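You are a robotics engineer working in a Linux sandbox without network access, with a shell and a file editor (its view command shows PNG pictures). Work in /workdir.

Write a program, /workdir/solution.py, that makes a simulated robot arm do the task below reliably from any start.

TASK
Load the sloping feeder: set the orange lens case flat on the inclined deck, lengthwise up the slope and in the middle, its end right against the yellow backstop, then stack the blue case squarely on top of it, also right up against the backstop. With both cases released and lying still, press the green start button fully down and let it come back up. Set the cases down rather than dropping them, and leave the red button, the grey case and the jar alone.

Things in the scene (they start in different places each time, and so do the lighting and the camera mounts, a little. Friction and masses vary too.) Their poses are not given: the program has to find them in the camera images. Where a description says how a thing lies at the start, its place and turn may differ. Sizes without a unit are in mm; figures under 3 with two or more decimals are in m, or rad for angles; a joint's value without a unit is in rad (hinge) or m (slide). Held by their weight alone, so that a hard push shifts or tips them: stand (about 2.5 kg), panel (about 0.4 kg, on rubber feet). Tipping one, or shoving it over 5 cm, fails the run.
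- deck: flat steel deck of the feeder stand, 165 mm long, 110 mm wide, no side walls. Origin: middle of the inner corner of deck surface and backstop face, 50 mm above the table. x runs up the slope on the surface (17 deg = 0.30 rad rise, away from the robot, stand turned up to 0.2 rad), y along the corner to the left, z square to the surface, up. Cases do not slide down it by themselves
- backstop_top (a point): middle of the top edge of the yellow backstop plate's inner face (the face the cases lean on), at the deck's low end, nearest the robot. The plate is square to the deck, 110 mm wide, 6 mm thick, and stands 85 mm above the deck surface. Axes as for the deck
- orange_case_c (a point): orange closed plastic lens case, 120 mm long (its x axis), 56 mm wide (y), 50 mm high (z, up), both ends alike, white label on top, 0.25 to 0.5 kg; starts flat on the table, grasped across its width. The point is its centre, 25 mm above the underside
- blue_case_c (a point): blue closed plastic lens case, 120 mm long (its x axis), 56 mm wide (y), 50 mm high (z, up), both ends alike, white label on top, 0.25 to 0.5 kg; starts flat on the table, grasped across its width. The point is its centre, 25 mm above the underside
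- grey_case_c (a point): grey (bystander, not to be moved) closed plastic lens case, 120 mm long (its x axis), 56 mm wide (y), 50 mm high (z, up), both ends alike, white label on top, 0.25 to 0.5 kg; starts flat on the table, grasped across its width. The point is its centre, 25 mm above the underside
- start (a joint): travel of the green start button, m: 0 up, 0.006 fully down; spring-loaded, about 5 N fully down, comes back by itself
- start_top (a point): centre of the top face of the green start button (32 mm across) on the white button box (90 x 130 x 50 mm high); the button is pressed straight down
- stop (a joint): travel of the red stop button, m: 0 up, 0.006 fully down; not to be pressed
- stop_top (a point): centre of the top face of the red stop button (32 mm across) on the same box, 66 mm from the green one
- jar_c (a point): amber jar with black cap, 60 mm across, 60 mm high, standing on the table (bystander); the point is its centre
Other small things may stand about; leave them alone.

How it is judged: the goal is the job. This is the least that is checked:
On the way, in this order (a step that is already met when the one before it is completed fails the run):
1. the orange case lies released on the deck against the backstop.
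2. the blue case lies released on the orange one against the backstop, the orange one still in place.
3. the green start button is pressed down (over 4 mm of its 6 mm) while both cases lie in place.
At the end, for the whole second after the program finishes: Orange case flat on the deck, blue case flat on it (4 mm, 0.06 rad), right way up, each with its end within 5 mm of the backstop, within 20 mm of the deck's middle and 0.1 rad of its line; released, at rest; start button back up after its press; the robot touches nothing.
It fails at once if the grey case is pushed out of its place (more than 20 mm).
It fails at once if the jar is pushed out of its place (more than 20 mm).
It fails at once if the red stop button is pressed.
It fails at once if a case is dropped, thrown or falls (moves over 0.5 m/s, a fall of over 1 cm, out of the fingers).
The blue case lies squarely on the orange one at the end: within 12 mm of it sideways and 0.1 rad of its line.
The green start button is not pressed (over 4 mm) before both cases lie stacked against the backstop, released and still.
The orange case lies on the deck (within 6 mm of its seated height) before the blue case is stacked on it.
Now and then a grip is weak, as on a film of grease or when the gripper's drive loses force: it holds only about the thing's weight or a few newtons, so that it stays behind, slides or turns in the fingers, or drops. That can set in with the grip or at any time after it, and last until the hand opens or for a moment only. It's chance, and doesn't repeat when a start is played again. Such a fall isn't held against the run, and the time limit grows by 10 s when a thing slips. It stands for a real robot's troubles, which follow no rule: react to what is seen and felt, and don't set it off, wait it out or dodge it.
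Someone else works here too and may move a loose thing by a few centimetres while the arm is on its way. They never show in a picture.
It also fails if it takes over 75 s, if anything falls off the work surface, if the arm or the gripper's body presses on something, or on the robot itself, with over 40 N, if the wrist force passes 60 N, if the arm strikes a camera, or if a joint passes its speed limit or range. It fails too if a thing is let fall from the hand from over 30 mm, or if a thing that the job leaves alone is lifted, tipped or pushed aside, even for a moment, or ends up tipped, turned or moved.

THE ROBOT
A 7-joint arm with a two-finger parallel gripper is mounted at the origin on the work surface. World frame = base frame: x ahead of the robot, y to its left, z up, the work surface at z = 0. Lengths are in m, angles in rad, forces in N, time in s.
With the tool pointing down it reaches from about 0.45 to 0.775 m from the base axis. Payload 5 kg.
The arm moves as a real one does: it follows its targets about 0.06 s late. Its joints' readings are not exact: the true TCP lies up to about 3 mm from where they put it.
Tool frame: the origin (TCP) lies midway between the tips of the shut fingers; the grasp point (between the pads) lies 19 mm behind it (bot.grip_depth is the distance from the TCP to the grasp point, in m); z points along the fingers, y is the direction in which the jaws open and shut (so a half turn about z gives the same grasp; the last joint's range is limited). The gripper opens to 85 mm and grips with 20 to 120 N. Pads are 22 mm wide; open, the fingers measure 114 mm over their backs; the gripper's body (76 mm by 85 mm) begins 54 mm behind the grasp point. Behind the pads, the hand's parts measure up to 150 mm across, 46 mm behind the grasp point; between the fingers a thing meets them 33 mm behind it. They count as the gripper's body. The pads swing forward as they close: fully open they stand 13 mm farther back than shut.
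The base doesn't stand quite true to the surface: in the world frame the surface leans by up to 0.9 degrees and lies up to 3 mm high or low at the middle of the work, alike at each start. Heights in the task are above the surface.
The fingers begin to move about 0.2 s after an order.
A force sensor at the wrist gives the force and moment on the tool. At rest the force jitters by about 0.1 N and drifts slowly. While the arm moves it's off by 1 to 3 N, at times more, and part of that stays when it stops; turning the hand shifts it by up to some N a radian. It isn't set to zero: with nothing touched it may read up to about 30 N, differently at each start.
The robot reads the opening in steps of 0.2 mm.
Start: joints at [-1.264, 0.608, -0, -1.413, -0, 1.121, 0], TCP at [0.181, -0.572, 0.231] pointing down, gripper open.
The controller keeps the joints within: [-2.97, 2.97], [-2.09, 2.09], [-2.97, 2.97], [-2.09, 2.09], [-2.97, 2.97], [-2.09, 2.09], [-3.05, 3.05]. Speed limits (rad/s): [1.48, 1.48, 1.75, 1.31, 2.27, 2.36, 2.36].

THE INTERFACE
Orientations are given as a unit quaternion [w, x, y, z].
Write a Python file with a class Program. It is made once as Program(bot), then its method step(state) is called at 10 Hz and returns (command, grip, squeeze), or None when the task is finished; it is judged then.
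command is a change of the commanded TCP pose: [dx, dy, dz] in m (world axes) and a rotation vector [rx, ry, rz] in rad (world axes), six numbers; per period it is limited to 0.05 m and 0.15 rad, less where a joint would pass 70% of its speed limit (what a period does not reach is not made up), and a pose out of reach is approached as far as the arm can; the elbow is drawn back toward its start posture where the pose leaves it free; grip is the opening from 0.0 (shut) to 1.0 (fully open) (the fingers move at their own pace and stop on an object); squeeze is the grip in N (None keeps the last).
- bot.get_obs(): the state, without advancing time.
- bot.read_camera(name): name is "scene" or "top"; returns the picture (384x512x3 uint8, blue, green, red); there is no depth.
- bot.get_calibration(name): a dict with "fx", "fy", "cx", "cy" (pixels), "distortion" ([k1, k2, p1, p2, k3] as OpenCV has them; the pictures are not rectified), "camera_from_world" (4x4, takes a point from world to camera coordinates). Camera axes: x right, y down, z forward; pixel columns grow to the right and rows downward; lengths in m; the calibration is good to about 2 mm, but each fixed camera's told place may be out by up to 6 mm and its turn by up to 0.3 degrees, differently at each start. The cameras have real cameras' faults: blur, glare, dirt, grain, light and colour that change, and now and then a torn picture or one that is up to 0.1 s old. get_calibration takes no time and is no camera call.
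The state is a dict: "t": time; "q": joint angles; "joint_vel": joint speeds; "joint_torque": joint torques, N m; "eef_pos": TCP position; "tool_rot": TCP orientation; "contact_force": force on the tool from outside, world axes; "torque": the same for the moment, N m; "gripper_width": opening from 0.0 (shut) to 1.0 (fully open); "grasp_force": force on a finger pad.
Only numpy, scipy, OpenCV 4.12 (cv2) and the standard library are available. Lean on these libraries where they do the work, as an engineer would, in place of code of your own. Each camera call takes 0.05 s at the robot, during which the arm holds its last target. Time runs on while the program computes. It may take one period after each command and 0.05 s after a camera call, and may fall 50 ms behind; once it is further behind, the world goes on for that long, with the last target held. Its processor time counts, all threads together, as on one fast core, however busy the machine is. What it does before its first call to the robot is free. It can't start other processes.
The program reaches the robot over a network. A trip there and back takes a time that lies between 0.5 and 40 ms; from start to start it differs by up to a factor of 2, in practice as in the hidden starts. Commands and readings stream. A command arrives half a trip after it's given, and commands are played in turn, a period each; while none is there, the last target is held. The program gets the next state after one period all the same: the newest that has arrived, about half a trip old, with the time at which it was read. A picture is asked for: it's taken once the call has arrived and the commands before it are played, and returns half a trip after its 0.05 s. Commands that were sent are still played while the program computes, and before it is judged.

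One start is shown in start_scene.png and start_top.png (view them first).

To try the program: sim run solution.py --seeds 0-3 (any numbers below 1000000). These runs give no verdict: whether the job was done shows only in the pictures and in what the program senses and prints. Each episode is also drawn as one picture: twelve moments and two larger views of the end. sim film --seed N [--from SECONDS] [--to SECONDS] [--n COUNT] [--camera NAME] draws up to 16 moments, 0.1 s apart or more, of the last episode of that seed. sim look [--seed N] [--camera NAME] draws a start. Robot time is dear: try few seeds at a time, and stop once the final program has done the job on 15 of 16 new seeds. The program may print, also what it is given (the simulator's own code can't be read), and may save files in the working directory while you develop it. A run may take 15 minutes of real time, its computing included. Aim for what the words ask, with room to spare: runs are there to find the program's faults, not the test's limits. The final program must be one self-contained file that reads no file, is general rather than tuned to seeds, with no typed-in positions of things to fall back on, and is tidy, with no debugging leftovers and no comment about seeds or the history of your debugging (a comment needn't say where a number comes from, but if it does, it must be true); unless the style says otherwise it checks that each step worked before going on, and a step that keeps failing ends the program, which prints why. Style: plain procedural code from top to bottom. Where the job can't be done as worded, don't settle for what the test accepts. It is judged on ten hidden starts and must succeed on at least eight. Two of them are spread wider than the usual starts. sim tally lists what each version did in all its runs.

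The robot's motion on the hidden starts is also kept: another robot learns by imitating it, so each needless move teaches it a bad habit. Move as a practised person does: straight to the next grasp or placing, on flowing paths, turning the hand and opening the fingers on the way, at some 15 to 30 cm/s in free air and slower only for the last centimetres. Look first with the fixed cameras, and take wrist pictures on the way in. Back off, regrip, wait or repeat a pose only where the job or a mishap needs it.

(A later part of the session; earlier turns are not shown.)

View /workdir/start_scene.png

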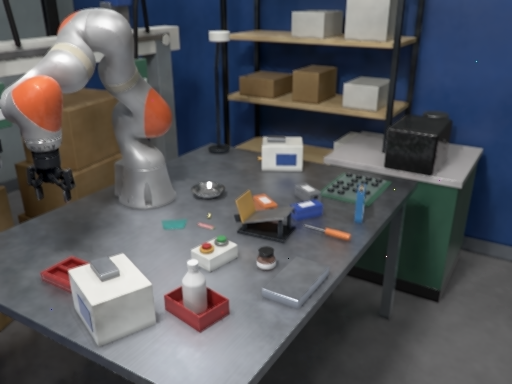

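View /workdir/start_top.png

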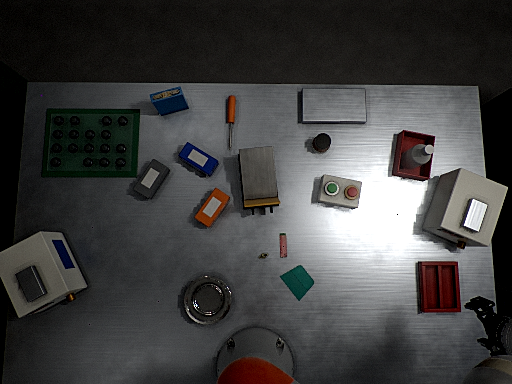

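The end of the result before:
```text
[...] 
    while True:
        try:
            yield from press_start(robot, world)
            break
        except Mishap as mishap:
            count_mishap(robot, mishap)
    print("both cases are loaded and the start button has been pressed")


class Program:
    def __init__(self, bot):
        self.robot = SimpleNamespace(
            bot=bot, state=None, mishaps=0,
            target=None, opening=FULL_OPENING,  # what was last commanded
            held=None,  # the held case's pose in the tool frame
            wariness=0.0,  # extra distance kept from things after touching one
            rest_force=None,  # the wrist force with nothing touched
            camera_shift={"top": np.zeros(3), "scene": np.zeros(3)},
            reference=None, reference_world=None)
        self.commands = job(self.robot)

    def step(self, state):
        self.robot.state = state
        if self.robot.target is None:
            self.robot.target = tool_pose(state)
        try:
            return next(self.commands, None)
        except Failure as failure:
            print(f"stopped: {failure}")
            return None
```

```bash
cd /workdir && cp solution.py sol_prefinal.bak && python3 - <<'E'
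s=open('solution.py').read()
def rep(a,b):
    global s
    assert s.count(a)==1,a
    s=s.replace(a,b)
rep("""        wanted = np.minimum(room[0] + 0.3 * np.maximum(from_start - 0.06, 0), room[-1] + 0.2 * np.maximum(from_end - 0.03, 0))
""","""        wanted = np.minimum(room[0] + 0.3 * np.maximum(from_start - 0.06, 0),
                            room[-1] + 0.2 * np.maximum(from_end - 0.03, 0))
""")
rep("best_merit, best_room, best = -np.inf, None, None","best_merit, best_room, best = -np.inf, -np.inf, None")
rep("""    aside = pose((0.55 * np.cos(bearing), 0.55 * np.sin(bearing), 0.22), heading(robot.target), roll=np.pi)
""","""    swing = bearing - np.arctan2(robot.target[1, 3], robot.target[0, 3])
    aside = pose((0.55 * np.cos(bearing), 0.55 * np.sin(bearing), 0.22), heading(robot.target) + swing, roll=np.pi)
""")
open('solution.py','w').write(s)
import ast,re,collections
t=ast.parse(s)
names=collections.Counter(re.findall(r'[A-Za-z_]\w*',s))
print([n for n in {x.id for x in ast.walk(t) if isinstance(x,ast.Name) and isinstance(x.ctx,ast.Store)}|{x.name for x in ast.walk(t) if isinstance(x,ast.FunctionDef)} if names[n]<2])
for f in ast.walk(t):
    if isinstance(f,ast.FunctionDef):
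        st={x.id for x in ast.walk(f) if isinstance(x,ast.Name) and isinstance(x.ctx,ast.Store)}|{a.arg for a in f.args.args}
        ld={x.id for x in ast.walk(f) if isinstance(x,ast.Name) and isinstance(x.ctx,ast.Load)}
        if st-ld-{'_'}: print(f.name,st-ld)
print([(i+1,len(l)) for i,l in enumerate(s.split('\n')) if len(l)>120])
E
grep -n -i -e seed -e debug solution.py; sim run solution.py --seeds 1000-1003
```

```text
['__init__']
[]
seed 1000: ran (27.7 s, 0.52 s of it while the program computed)
  peaks (forces smoothed over 0.04 s; joint_speed as a share of its limit): {'wrist_N': 13.84, 'joint_speed': 0.36}; upsets: ['orange_case was moved 30 mm at 3.5 s']
  printed:
    the orange case has been moved by 26 mm; following it
    the cases do not look well seated; trying again
    both cases are loaded and the start button has been pressed
seed 1001: ran (27.93 s, 0.46 s of it while the program computed)
  peaks (forces smoothed over 0.04 s; joint_speed as a share of its limit): {'wrist_N': 17.11, 'joint_speed': 0.6}; upsets: ['orange_case was moved 31 mm at 4.1 s']
  printed:
    the orange case has been moved by 30 mm; following it
    both cases are loaded and the start button has been pressed
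seed 1002: ran (23.94 s, 0.41 s of it while the program computed)
  peaks (forces smoothed over 0.04 s; joint_speed as a share of its limit): {'wrist_N': 17.77, 'joint_speed': 0.47}
  printed:
    both cases are loaded and the start button has been pressed
seed 1003: ran (28.81 s, 0.47 s of it while the program computed)
  peaks (forces smoothed over 0.04 s; joint_speed as a share of its limit): {'wrist_N': 22.07, 'joint_speed': 0.6}; upsets: ['orange_case was moved 34 mm at 3.2 s']
  printed:
    the orange case has been moved by 35 mm; following it
    both cases are loaded and the start button has been pressed
seed 1000 drawn, picture: /workdir/pics/film_33_1000.png
seed 1001 drawn, picture: /workdir/pics/film_33_1001.png
seed 1002 drawn, picture: /workdir/pics/film_33_1002.png
seed 1003 drawn, picture: /workdir/pics/film_33_1003.png
4 run
```

View /workdir/pics/film_33_1000.png

View /workdir/pics/film_33_1001.png

View /workdir/pics/film_33_1002.png

View /workdir/pics/film_33_1003.png

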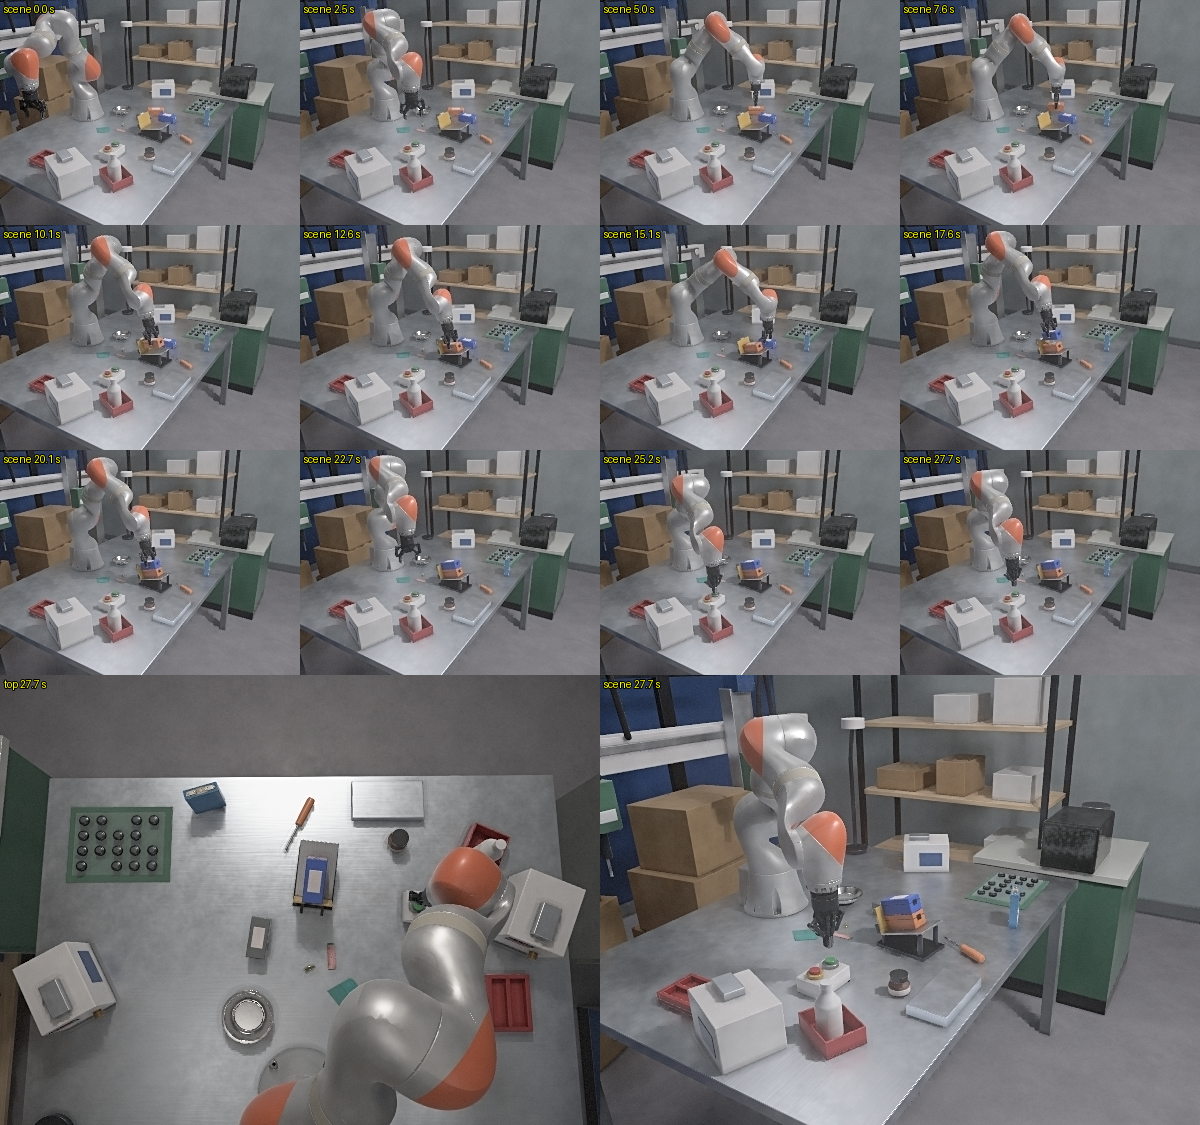

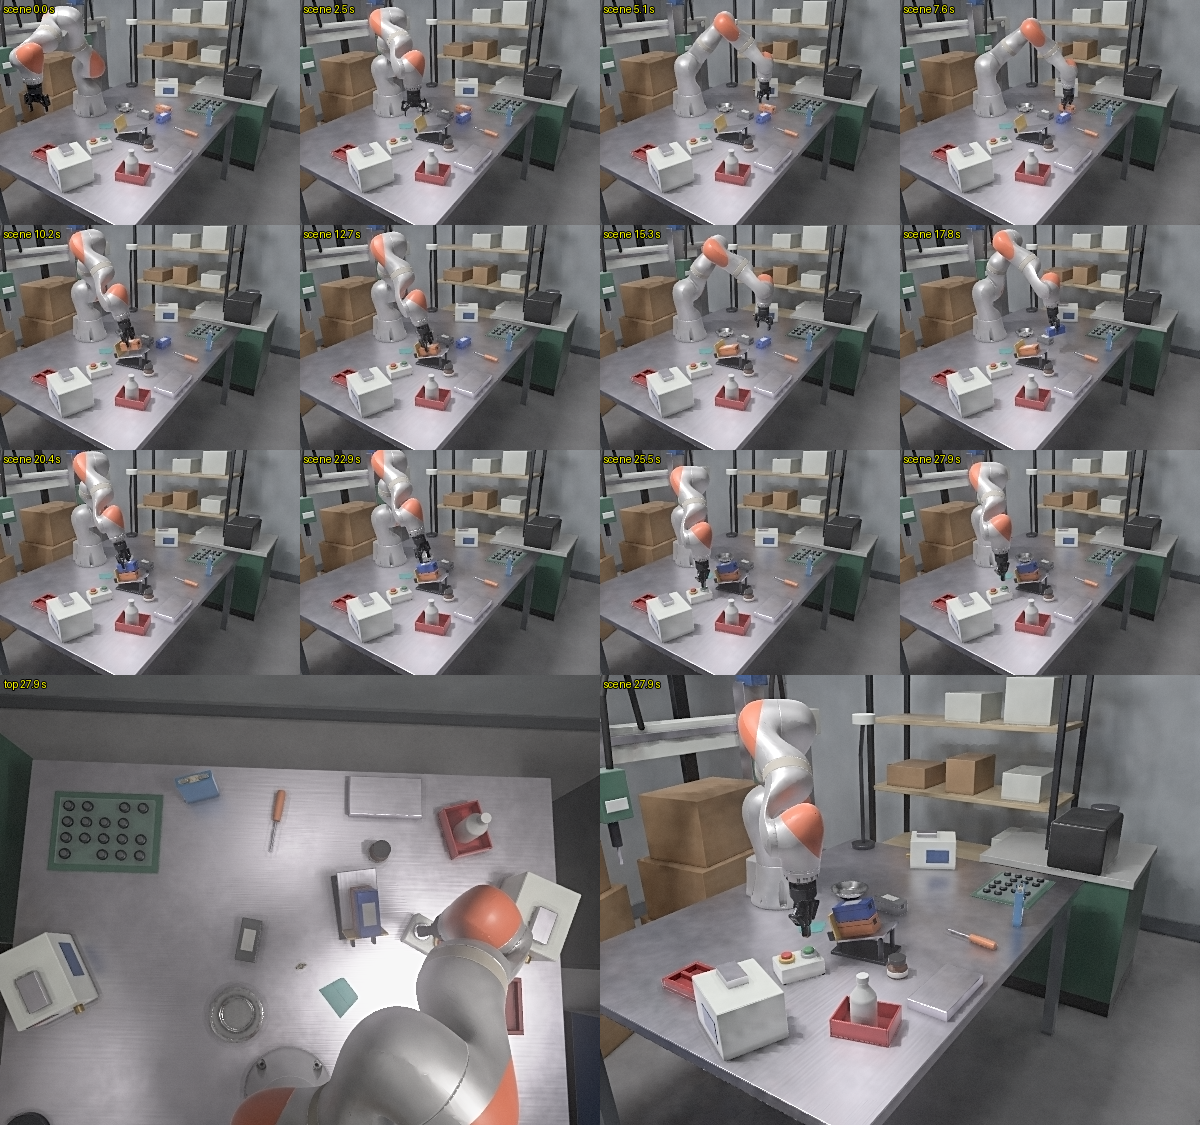

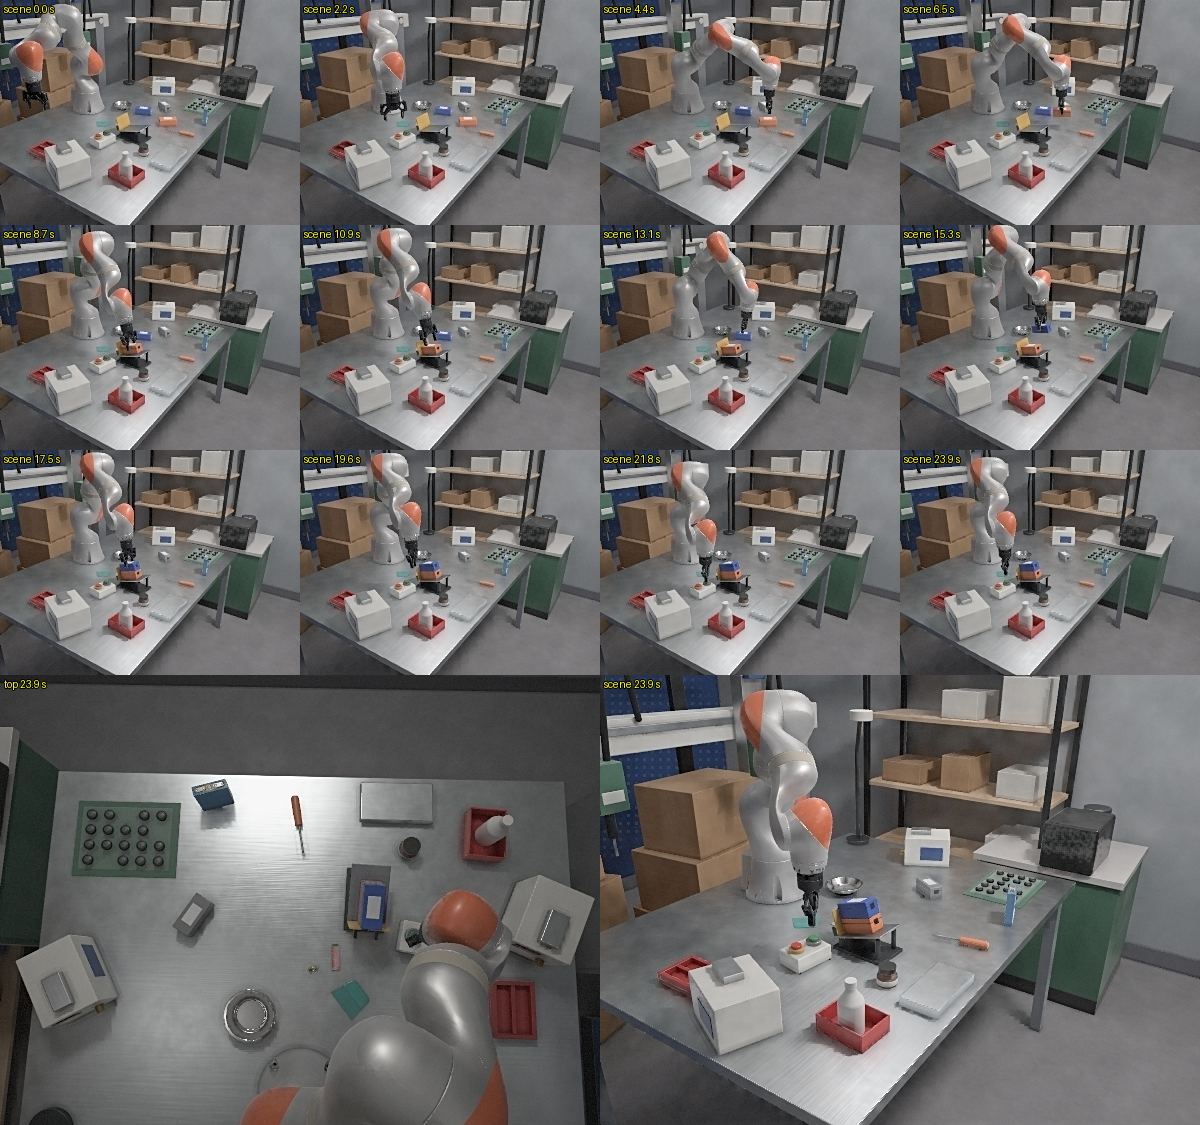

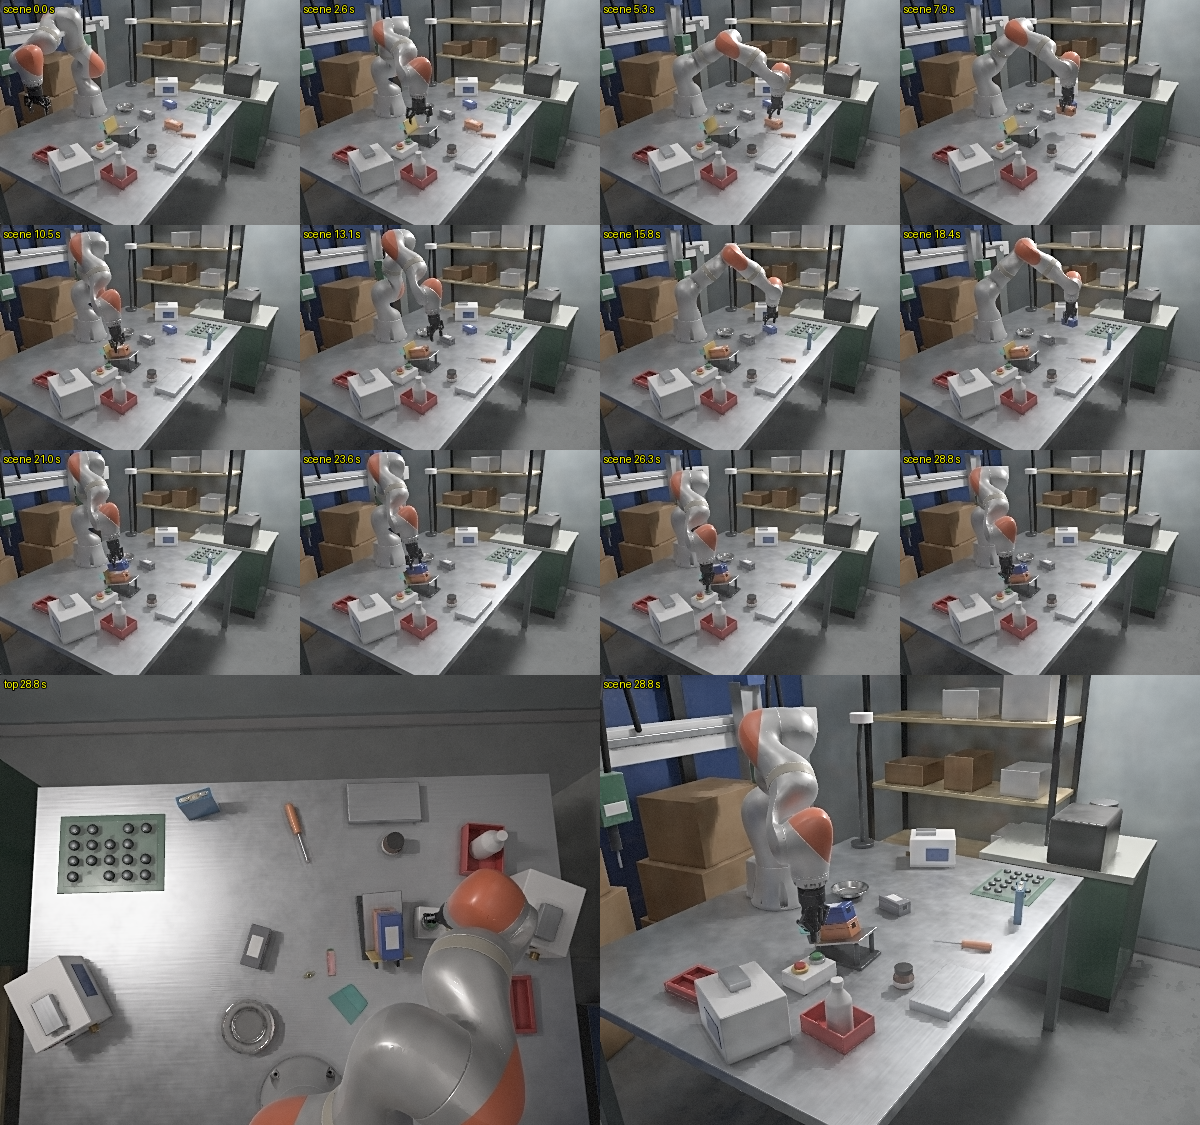

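```bash
cd /workdir && cat mkdev.sh; sh mkdev.sh; sim run dev.py --seeds 1000 | grep -v -e survey -e find_deck -e find_button -e check_deck; ls -t data | head -2
```

```text
cat solution.py > dev.py; cat >> dev.py <<'F'

import pickle, os, time
np.set_printoptions(precision=4, suppress=True, linewidth=200)
_D={'log':[],'pics':[],'fits':[]}; _R=[None]
_look,_fit,_creep,_survey,_P,_cg=look,fit,creep,survey,Program,choose_grasp
import sys
def look(robot,name,frames=1):
    class W:
        def __getattr__(s,k): return getattr(b,k)
        def read_camera(s,n):
            im=b.read_camera(n); ims.append(im); return im
    b=robot.bot; ims=[]; robot.bot=W(); v=_look(robot,name,frames); robot.bot=b
    v.idx=len(_D['pics']); _D['pics'].append((name,ims,b.get_calibration(name),robot.state,dict(robot.camera_shift))); return v
def fit(views,colour,shape,place,start,boxes=()):
    r=_fit(views,colour,shape,place,start,boxes)
    f=sys._getframe(1); who=f.f_back.f_code.co_name if f.f_code.co_name=='track' else f.f_code.co_name
    _D['fits'].append((who,[v.idx for v in views],colour,place(r[0]),r))
    print('%.1f'%_R[0].state['t'],who,colour,(r[0]*1e3).round(0),'m %.2f vis %.2f'%r[1:]); return r
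def creep(robot,direction,*a,**k):
    p=robot.target[:3,3].copy(); r=yield from _creep(robot,direction,*a,**k)
    print('%.1f'%robot.state['t'],'creep',direction.round(1),'went %.1f'%((robot.target[:3,3]-p)@direction*1e3),None if r is None else r.round(1)); return r
def survey(robot):
    w=_survey(robot); _D["world"]=dict(w); print({k:(v*1e3).round(1) for k,v in robot.camera_shift.items()}); _D["pics"][:]=[(*p[:4],dict(robot.camera_shift)) for p in _D["pics"]]; return w
class Program(_P):
    def step(s,st):
        _R[0]=s.robot
        try: r=_P.step(s,st)
        except Exception:
            import traceback; traceback.print_exc(file=sys.stdout); r=None
        _D['log'].append((st,s.robot.target.copy(),s.robot.opening,s.robot.held))
        if r is None:
            n=len(os.listdir('/workdir/data')); pickle.dump(_D,open('/workdir/data/run%03d.pkl'%n,'wb')); print('saved',n)
        return r
F
cat >> dev.py <<'F'
_job=job
def job(robot):
    yield from _job(robot)
    print('done at %.1f'%robot.state['t'])
    top=_look(robot,'top',2); im=np.median([robot.bot.read_camera('top') for _ in range(2)],0); _D['final']=(im,robot.bot.read_camera('scene'))
    deck=_D['world']['deck']; T=deck@pose((.06,0,.075))
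    p,m,vis=_fit([top],'blue',CASE_SHAPE,slid(T),(0,0,0)); print('FINAL blue gap,y,yaw',(p*1e3).round(1),'%.2f %.2f'%(m,vis))
F
seed 1000: ran (31.28 s, 0.88 s of it while the program computed)
  peaks (forces smoothed over 0.04 s; joint_speed as a share of its limit): {'wrist_N': 18.07, 'joint_speed': 0.36}; upsets: ['orange_case was moved 30 mm at 3.5 s']
  printed:
    {'top': array([2.7, 1.6, 0. ]), 'scene': array([-4.3, -1.7,  1.9])}
    4.9 confirm_case orange [-4.  1. -9.] m 0.97 vis 0.64
    4.9 confirm_case orange [-0. 26. 15.] m 0.95 vis 0.61
    5.0 confirm_case orange [-0. 26. 14.] m 0.95 vis 0.61
    the orange case has been moved by 26 mm; following it
    6.6 creep [-0. -0. -1.] went 6.4 None
    10.0 measure_grip orange [-5.  6. -3.] m 0.93 vis 0.69
    11.6 creep [-0.8  0.1 -0.6] went 10.4 [4.3 0.3 2.7]
    12.3 creep [ 0.3 -0.  -1. ] went 3.1 [-4.1  0.6  9.3]
    12.6 check_stack orange [ -0.   7. 181.] m 0.86 vis 0.72
    12.7 check_stack orange [ -0.   8. 195.] m 0.83 vis 0.73
    12.7 check_stack orange [  0.   8. 198.] m 0.82 vis 0.75
    12.8 check_stack orange [  0.   8. 192.] m 0.83 vis 0.75
    the cases do not look well seated; trying again
    15.1 find_case_again blue [ 2.  2. 49.] m 0.95 vis 1.00
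    15.1 find_case_again blue [ 2.  2. 47.] m 0.95 vis 1.00
    15.1 find_case_again orange [  -1.    1. -120.] m 0.91 vis 1.00
    15.1 find_case_again orange [  -1.    1. -118.] m 0.97 vis 1.00
    17.8 confirm_case blue [-1. -2. 40.] m 0.95 vis 0.77
    17.8 confirm_case blue [-1. -3. 56.] m 0.96 vis 0.72
    20.7 measure_grip blue [  3.   7. 115.] m 0.90 vis 0.71
    22.3 creep [-0.8  0.1 -0.6] went 12.0 [ 5.4 -0.8  4. ]
    23.0 creep [ 0.3 -0.  -1. ] went 2.9 [-7.4  1.1 22.4]
    23.4 check_stack orange [  6.   9. 252.] m 0.87 vis 0.69
    23.4 check_stack blue [ 5.  9. 14.] m 0.89 vis 0.72
    23.5 check_stack orange [  6.   9. 251.] m 0.87 vis 0.69
    23.5 check_stack blue [ 5.  9. 13.] m 0.88 vis 0.74
    23.5 check_stack orange [  6.   9. 248.] m 0.87 vis 0.69
    23.5 check_stack blue [ 5.  9. 15.] m 0.87 vis 0.74
    23.6 check_stack orange [  6.   9. 253.] m 0.87 vis 0.69
    23.6 check_stack blue [ 5.  9. 15.] m 0.89 vis 0.74
    the cases do not look well seated; trying again
    25.9 find_case_again blue [  0.   1. 140.] m 0.89 vis 1.00
    25.9 find_case_again blue [  1.   1. 141.] m 0.96 vis 1.00
    27.2 press_start green [0. 2.] m 0.98 vis 1.00
    both cases are loaded and the start button has been pressed
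    done at 29.7
    FINAL blue gap,y,yaw [ 0.1 -0.2 -5.9] 0.96 1.00
    saved 29
seed 1000 drawn, picture: /workdir/pics/film_34_1000.png
1 run
run029.pkl
run028.pkl
```

```bash
cd /workdir && cat show.py; python3 show.py 29 all
```

View /workdir/v0.png

```text
import sys,pickle,numpy as np,cv2
from solution import *
from types import SimpleNamespace as NS
D=pickle.load(open('data/run%03d.pkl'%int(sys.argv[1]),'rb'))
def view(i):
    name,ims,cal,st,sh=D['pics'][i]
    class B:
        def read_camera(s,n): return np.median(ims,0)
        def get_obs(s): return st
        def get_calibration(s,n): return cal
    return look(NS(bot=B(),camera_shift=sh),name),np.median(ims,0).astype('u1'),st
if __name__=='__main__':
  tiles=[];S=5
  for who,idx,col,T,r in D['fits']:
    if col in('yellow','green') and len(sys.argv)<3: continue
    for i in idx:
        v,im,st=view(i); sh={'yellow':PLATE_SHAPE,'green':BUTTON_SHAPE}.get(col,CASE_SHAPE)
        big=cv2.resize(im,None,fx=S,fy=S,interpolation=cv2.INTER_CUBIC)
        for s in sh:
            if s is not None: cv2.polylines(big,[cv2.convexHull(((project(v,transform(T,s))+.5)*S-.5).round().astype('i4'))],True,(0,255,0),1)
        u=(project(v,T[None,:3,3])[0]*S)
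        t=cv2.getRectSubPix(big,(315,315),tuple(map(float,u))); cv2.putText(t,'%.1f %s %s'%(st['t'],who,col),(3,15),0,.5,(0,255,255)); tiles.append(t)
  while len(tiles)%6: tiles.append(0*tiles[0])
  cv2.imwrite('v0.png',np.vstack([np.hstack(tiles[i:i+6]) for i in range(0,len(tiles),6)]))
```

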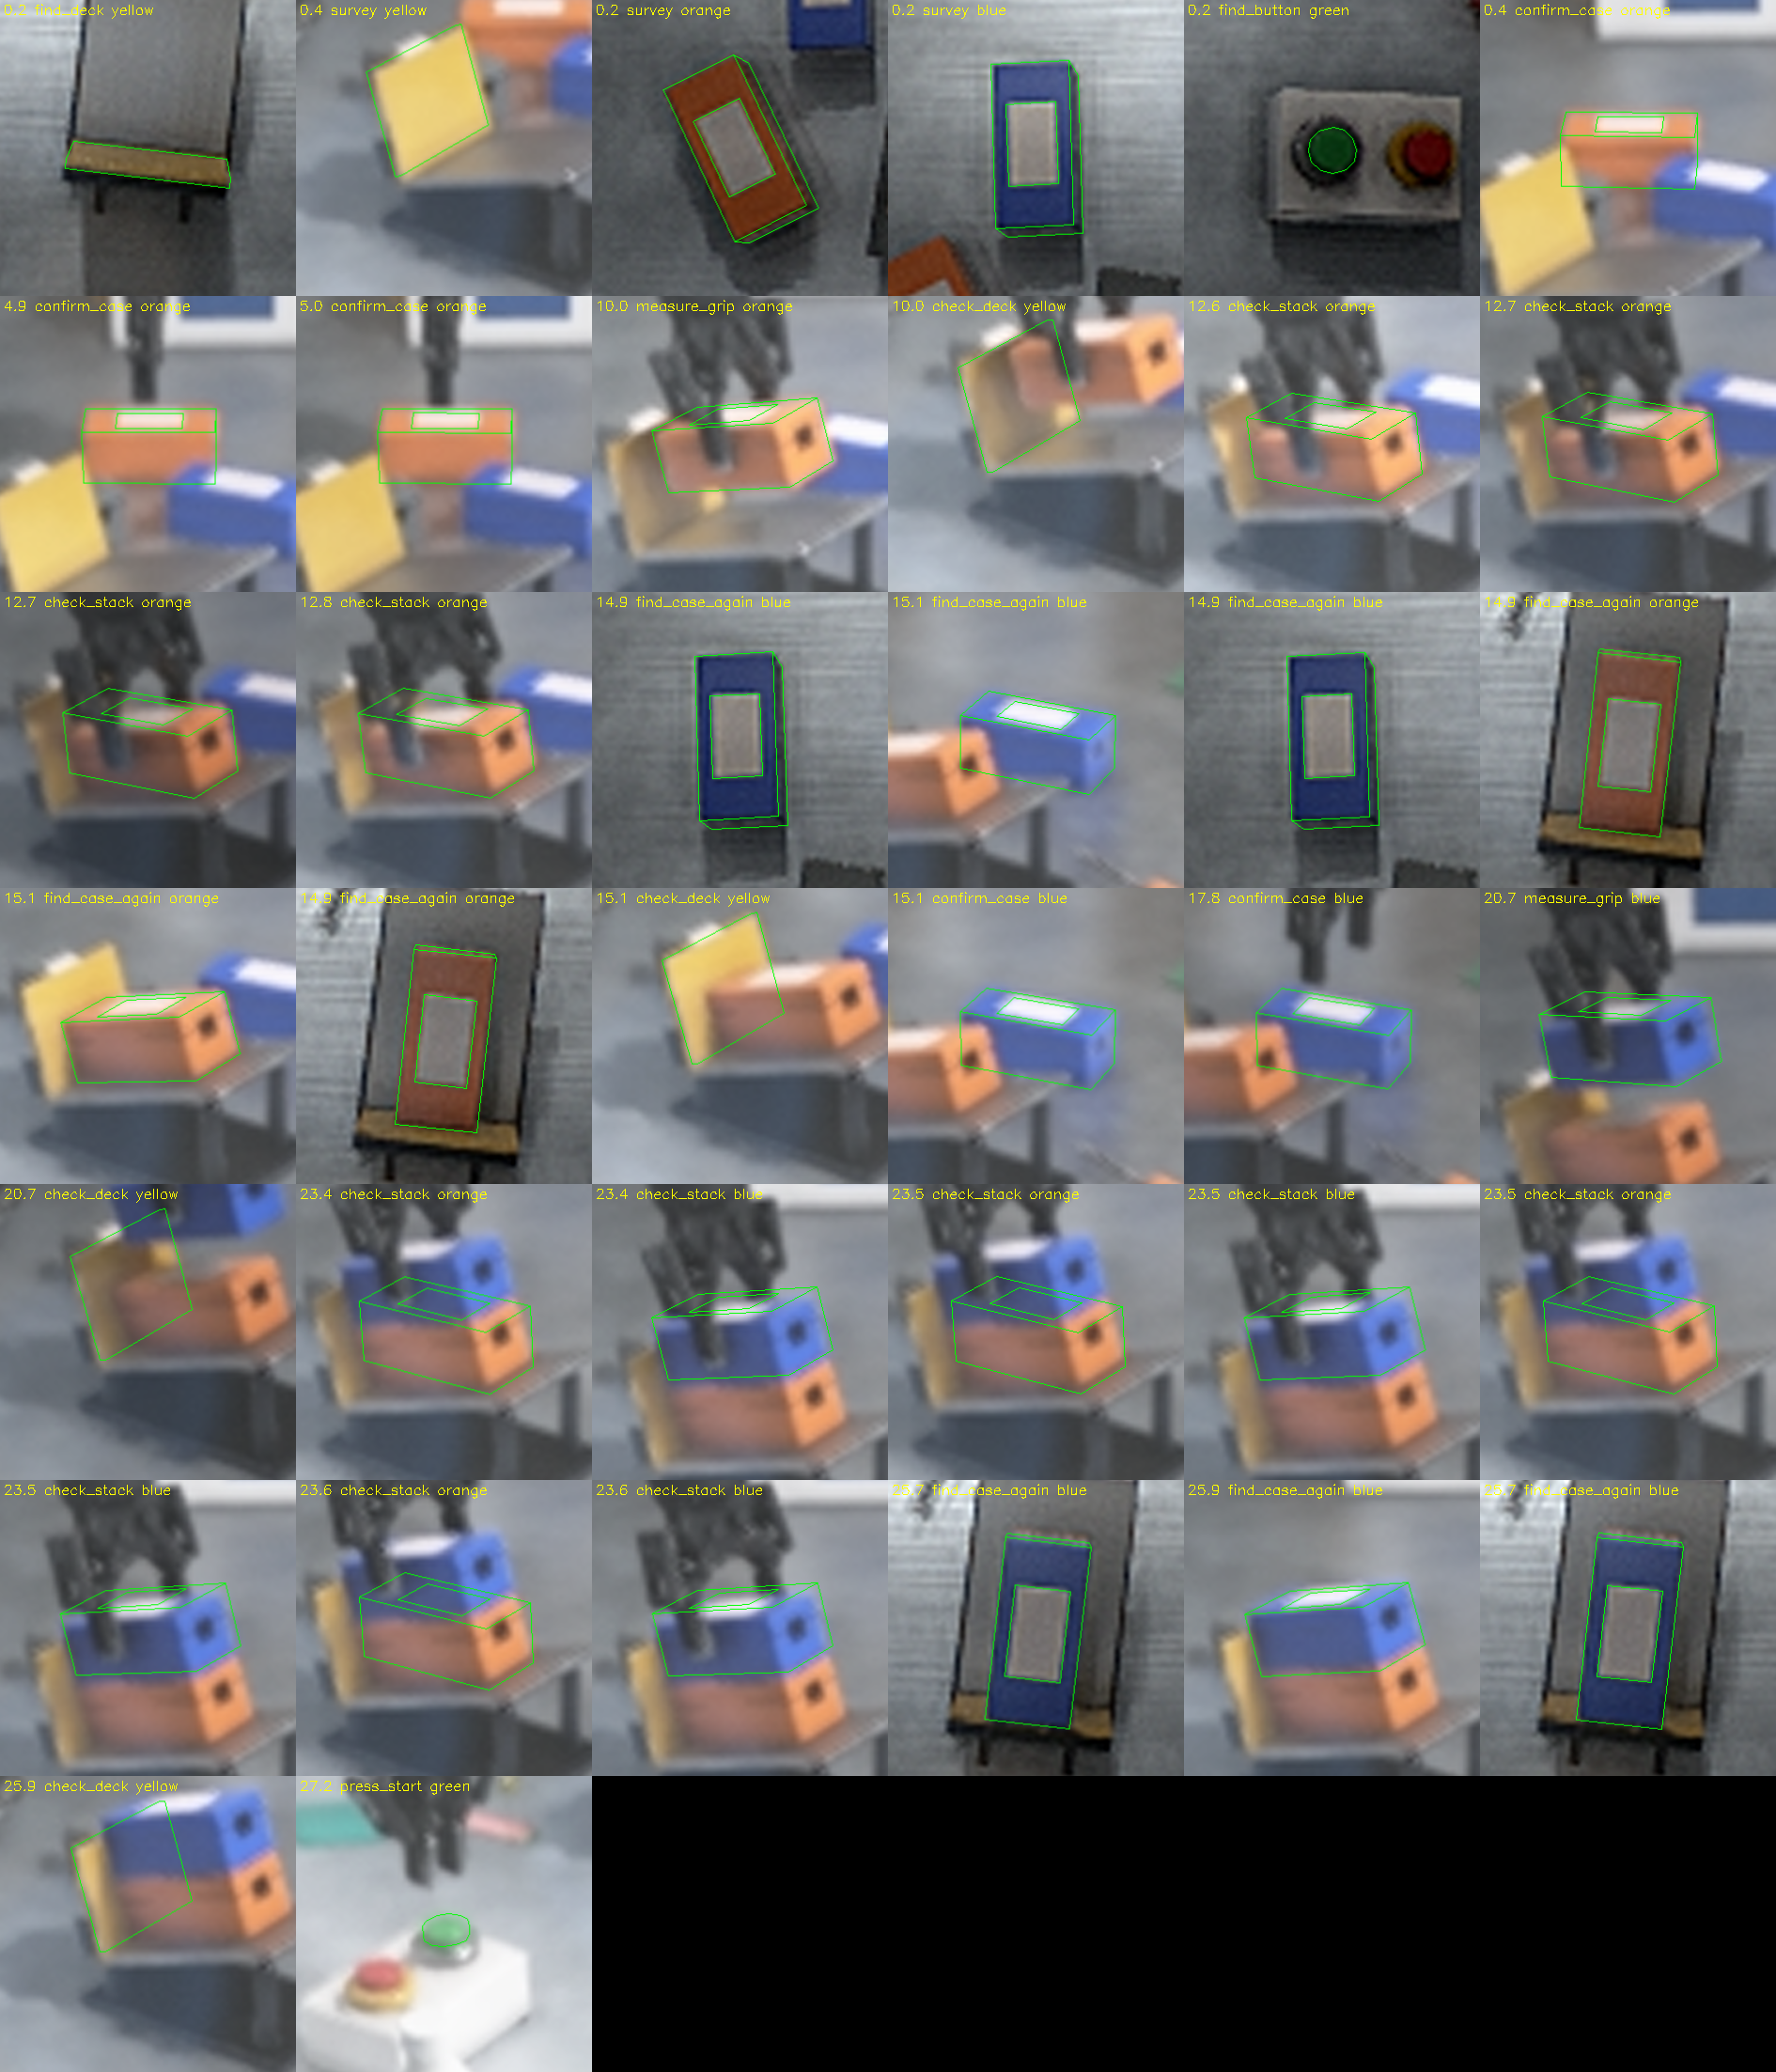

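```bash
cd /workdir && cat > t20.py <<'E'
import sys,pickle,glob,numpy as np,cv2
import solution as S
from solution import *
from types import SimpleNamespace as NS
items=[]
for f in sorted(glob.glob('data/run*.pkl')):
    D=pickle.load(open(f,'rb'))
    if 'fits' not in D or 'world' not in D: continue
    seen=set()
    for fit_ in D['fits']:
        if len(fit_)!=5: continue
        who,idx,col,T,r=fit_
        if who not in('check_stack','measure_grip') or len(r[0])!=3: continue
        name,ims,cal,st,sh=D['pics'][idx[0]]
        key=(who,col,round(st['t']/2))
        if key in seen: continue
        seen.add(key)
        class B:
            def read_camera(s,n): return np.median(ims,0)
            def get_obs(s): return st
            def get_calibration(s,n): return cal
        v=look(NS(bot=B(),camera_shift=sh),name)
        T0=T@np.linalg.inv(slipped(np.eye(4))(r[0]))
        boxes=[]
        items.append((f[-7:-4],round(st['t'],1),who,col,v,T0,r,idx[0]))
out=[]
for it in items:
    run,t,who,col,v,T0,r,i=it
    boxes=[]
    if who=='check_stack':
        for o in items:
            if o[0]==run and o[7]==i and o[3]!=col: boxes.append((o[5],-CASE/2,CASE/2))
    out.append((run,t,who,col,v,T0,r,boxes))
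pickle.dump(out,open('/tmp/items.pkl','wb')); print(len(out))
E
python3 t20.py; cat > t21.py <<'E'
import pickle,numpy as np
import solution as S
from solution import *
items=pickle.load(open('/tmp/items.pkl','rb'))
old=S.expected_pixels
def mk(lo,hi):
  def new(view,shape,T,u,v,seen):
    whole,face=render(view,shape,T,u,v)
    side=np.sign((view.eye-T[:3,3])@T[:3,0])
    end,_=render(view,[shape[0][shape[0][:,0]*side>0]],T,u,v)
    s,e,e2,_=np.linalg.lstsq(np.column_stack([whole,face,end,np.ones(len(u))]),seen,rcond=None)[0]
    s=max(s,1e-6)
    return normalised(whole+np.clip(e/s,-.8,.5)*face+np.clip(e2/s,lo,hi)*end)
  return new
res=[]
for run,t,who,col,v,T0,r,boxes in items:
    row=[]
    st=r[0] if abs(r[0][2])>.3 or abs(r[0][:2]).max()>.015 else (0,0,0)
    for f in (old,mk(-.5,1.5)):
        S.expected_pixels=f
        p,m,_=fit([v],col,CASE_SHAPE,slipped(T0),st,boxes); row+=[*(p*1e3),m*100]
    res.append(row); print(run,t,who,col,np.round(row).astype(int))
res=np.array(res); 
for w in('check_stack','measure_grip'):
  for c in STACK:
    k=np.array([i[2]==w and i[3]==c for i in items])&(np.abs(res[:,2])<300)&(np.abs(res[:,:2]).max(1)<15)
    print(w,c,k.sum(),res[k].mean(0).round(1),res[k].std(0).round(1))
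E
python3 t21.py
```

```text
Traceback (most recent call last):
  File "/workdir/t20.py", line 22, in <module>
    v=look(NS(bot=B(),camera_shift=sh),name)
  File "/workdir/solution.py", line 190, in look
    move_camera(view, robot.camera_shift[name])
                      ~~~~~~~~~~~~~~~~~~^^^^^^
IndexError: only integers, slices (`:`), ellipsis (`...`), numpy.newaxis (`None`) and integer or boolean arrays are valid indices
Traceback (most recent call last):
  File "/workdir/t21.py", line 4, in <module>
    items=pickle.load(open('/tmp/items.pkl','rb'))
                      ~~~~^^^^^^^^^^^^^^^^^^^^^^^
FileNotFoundError: [Errno 2] No such file or directory: '/tmp/items.pkl'
```

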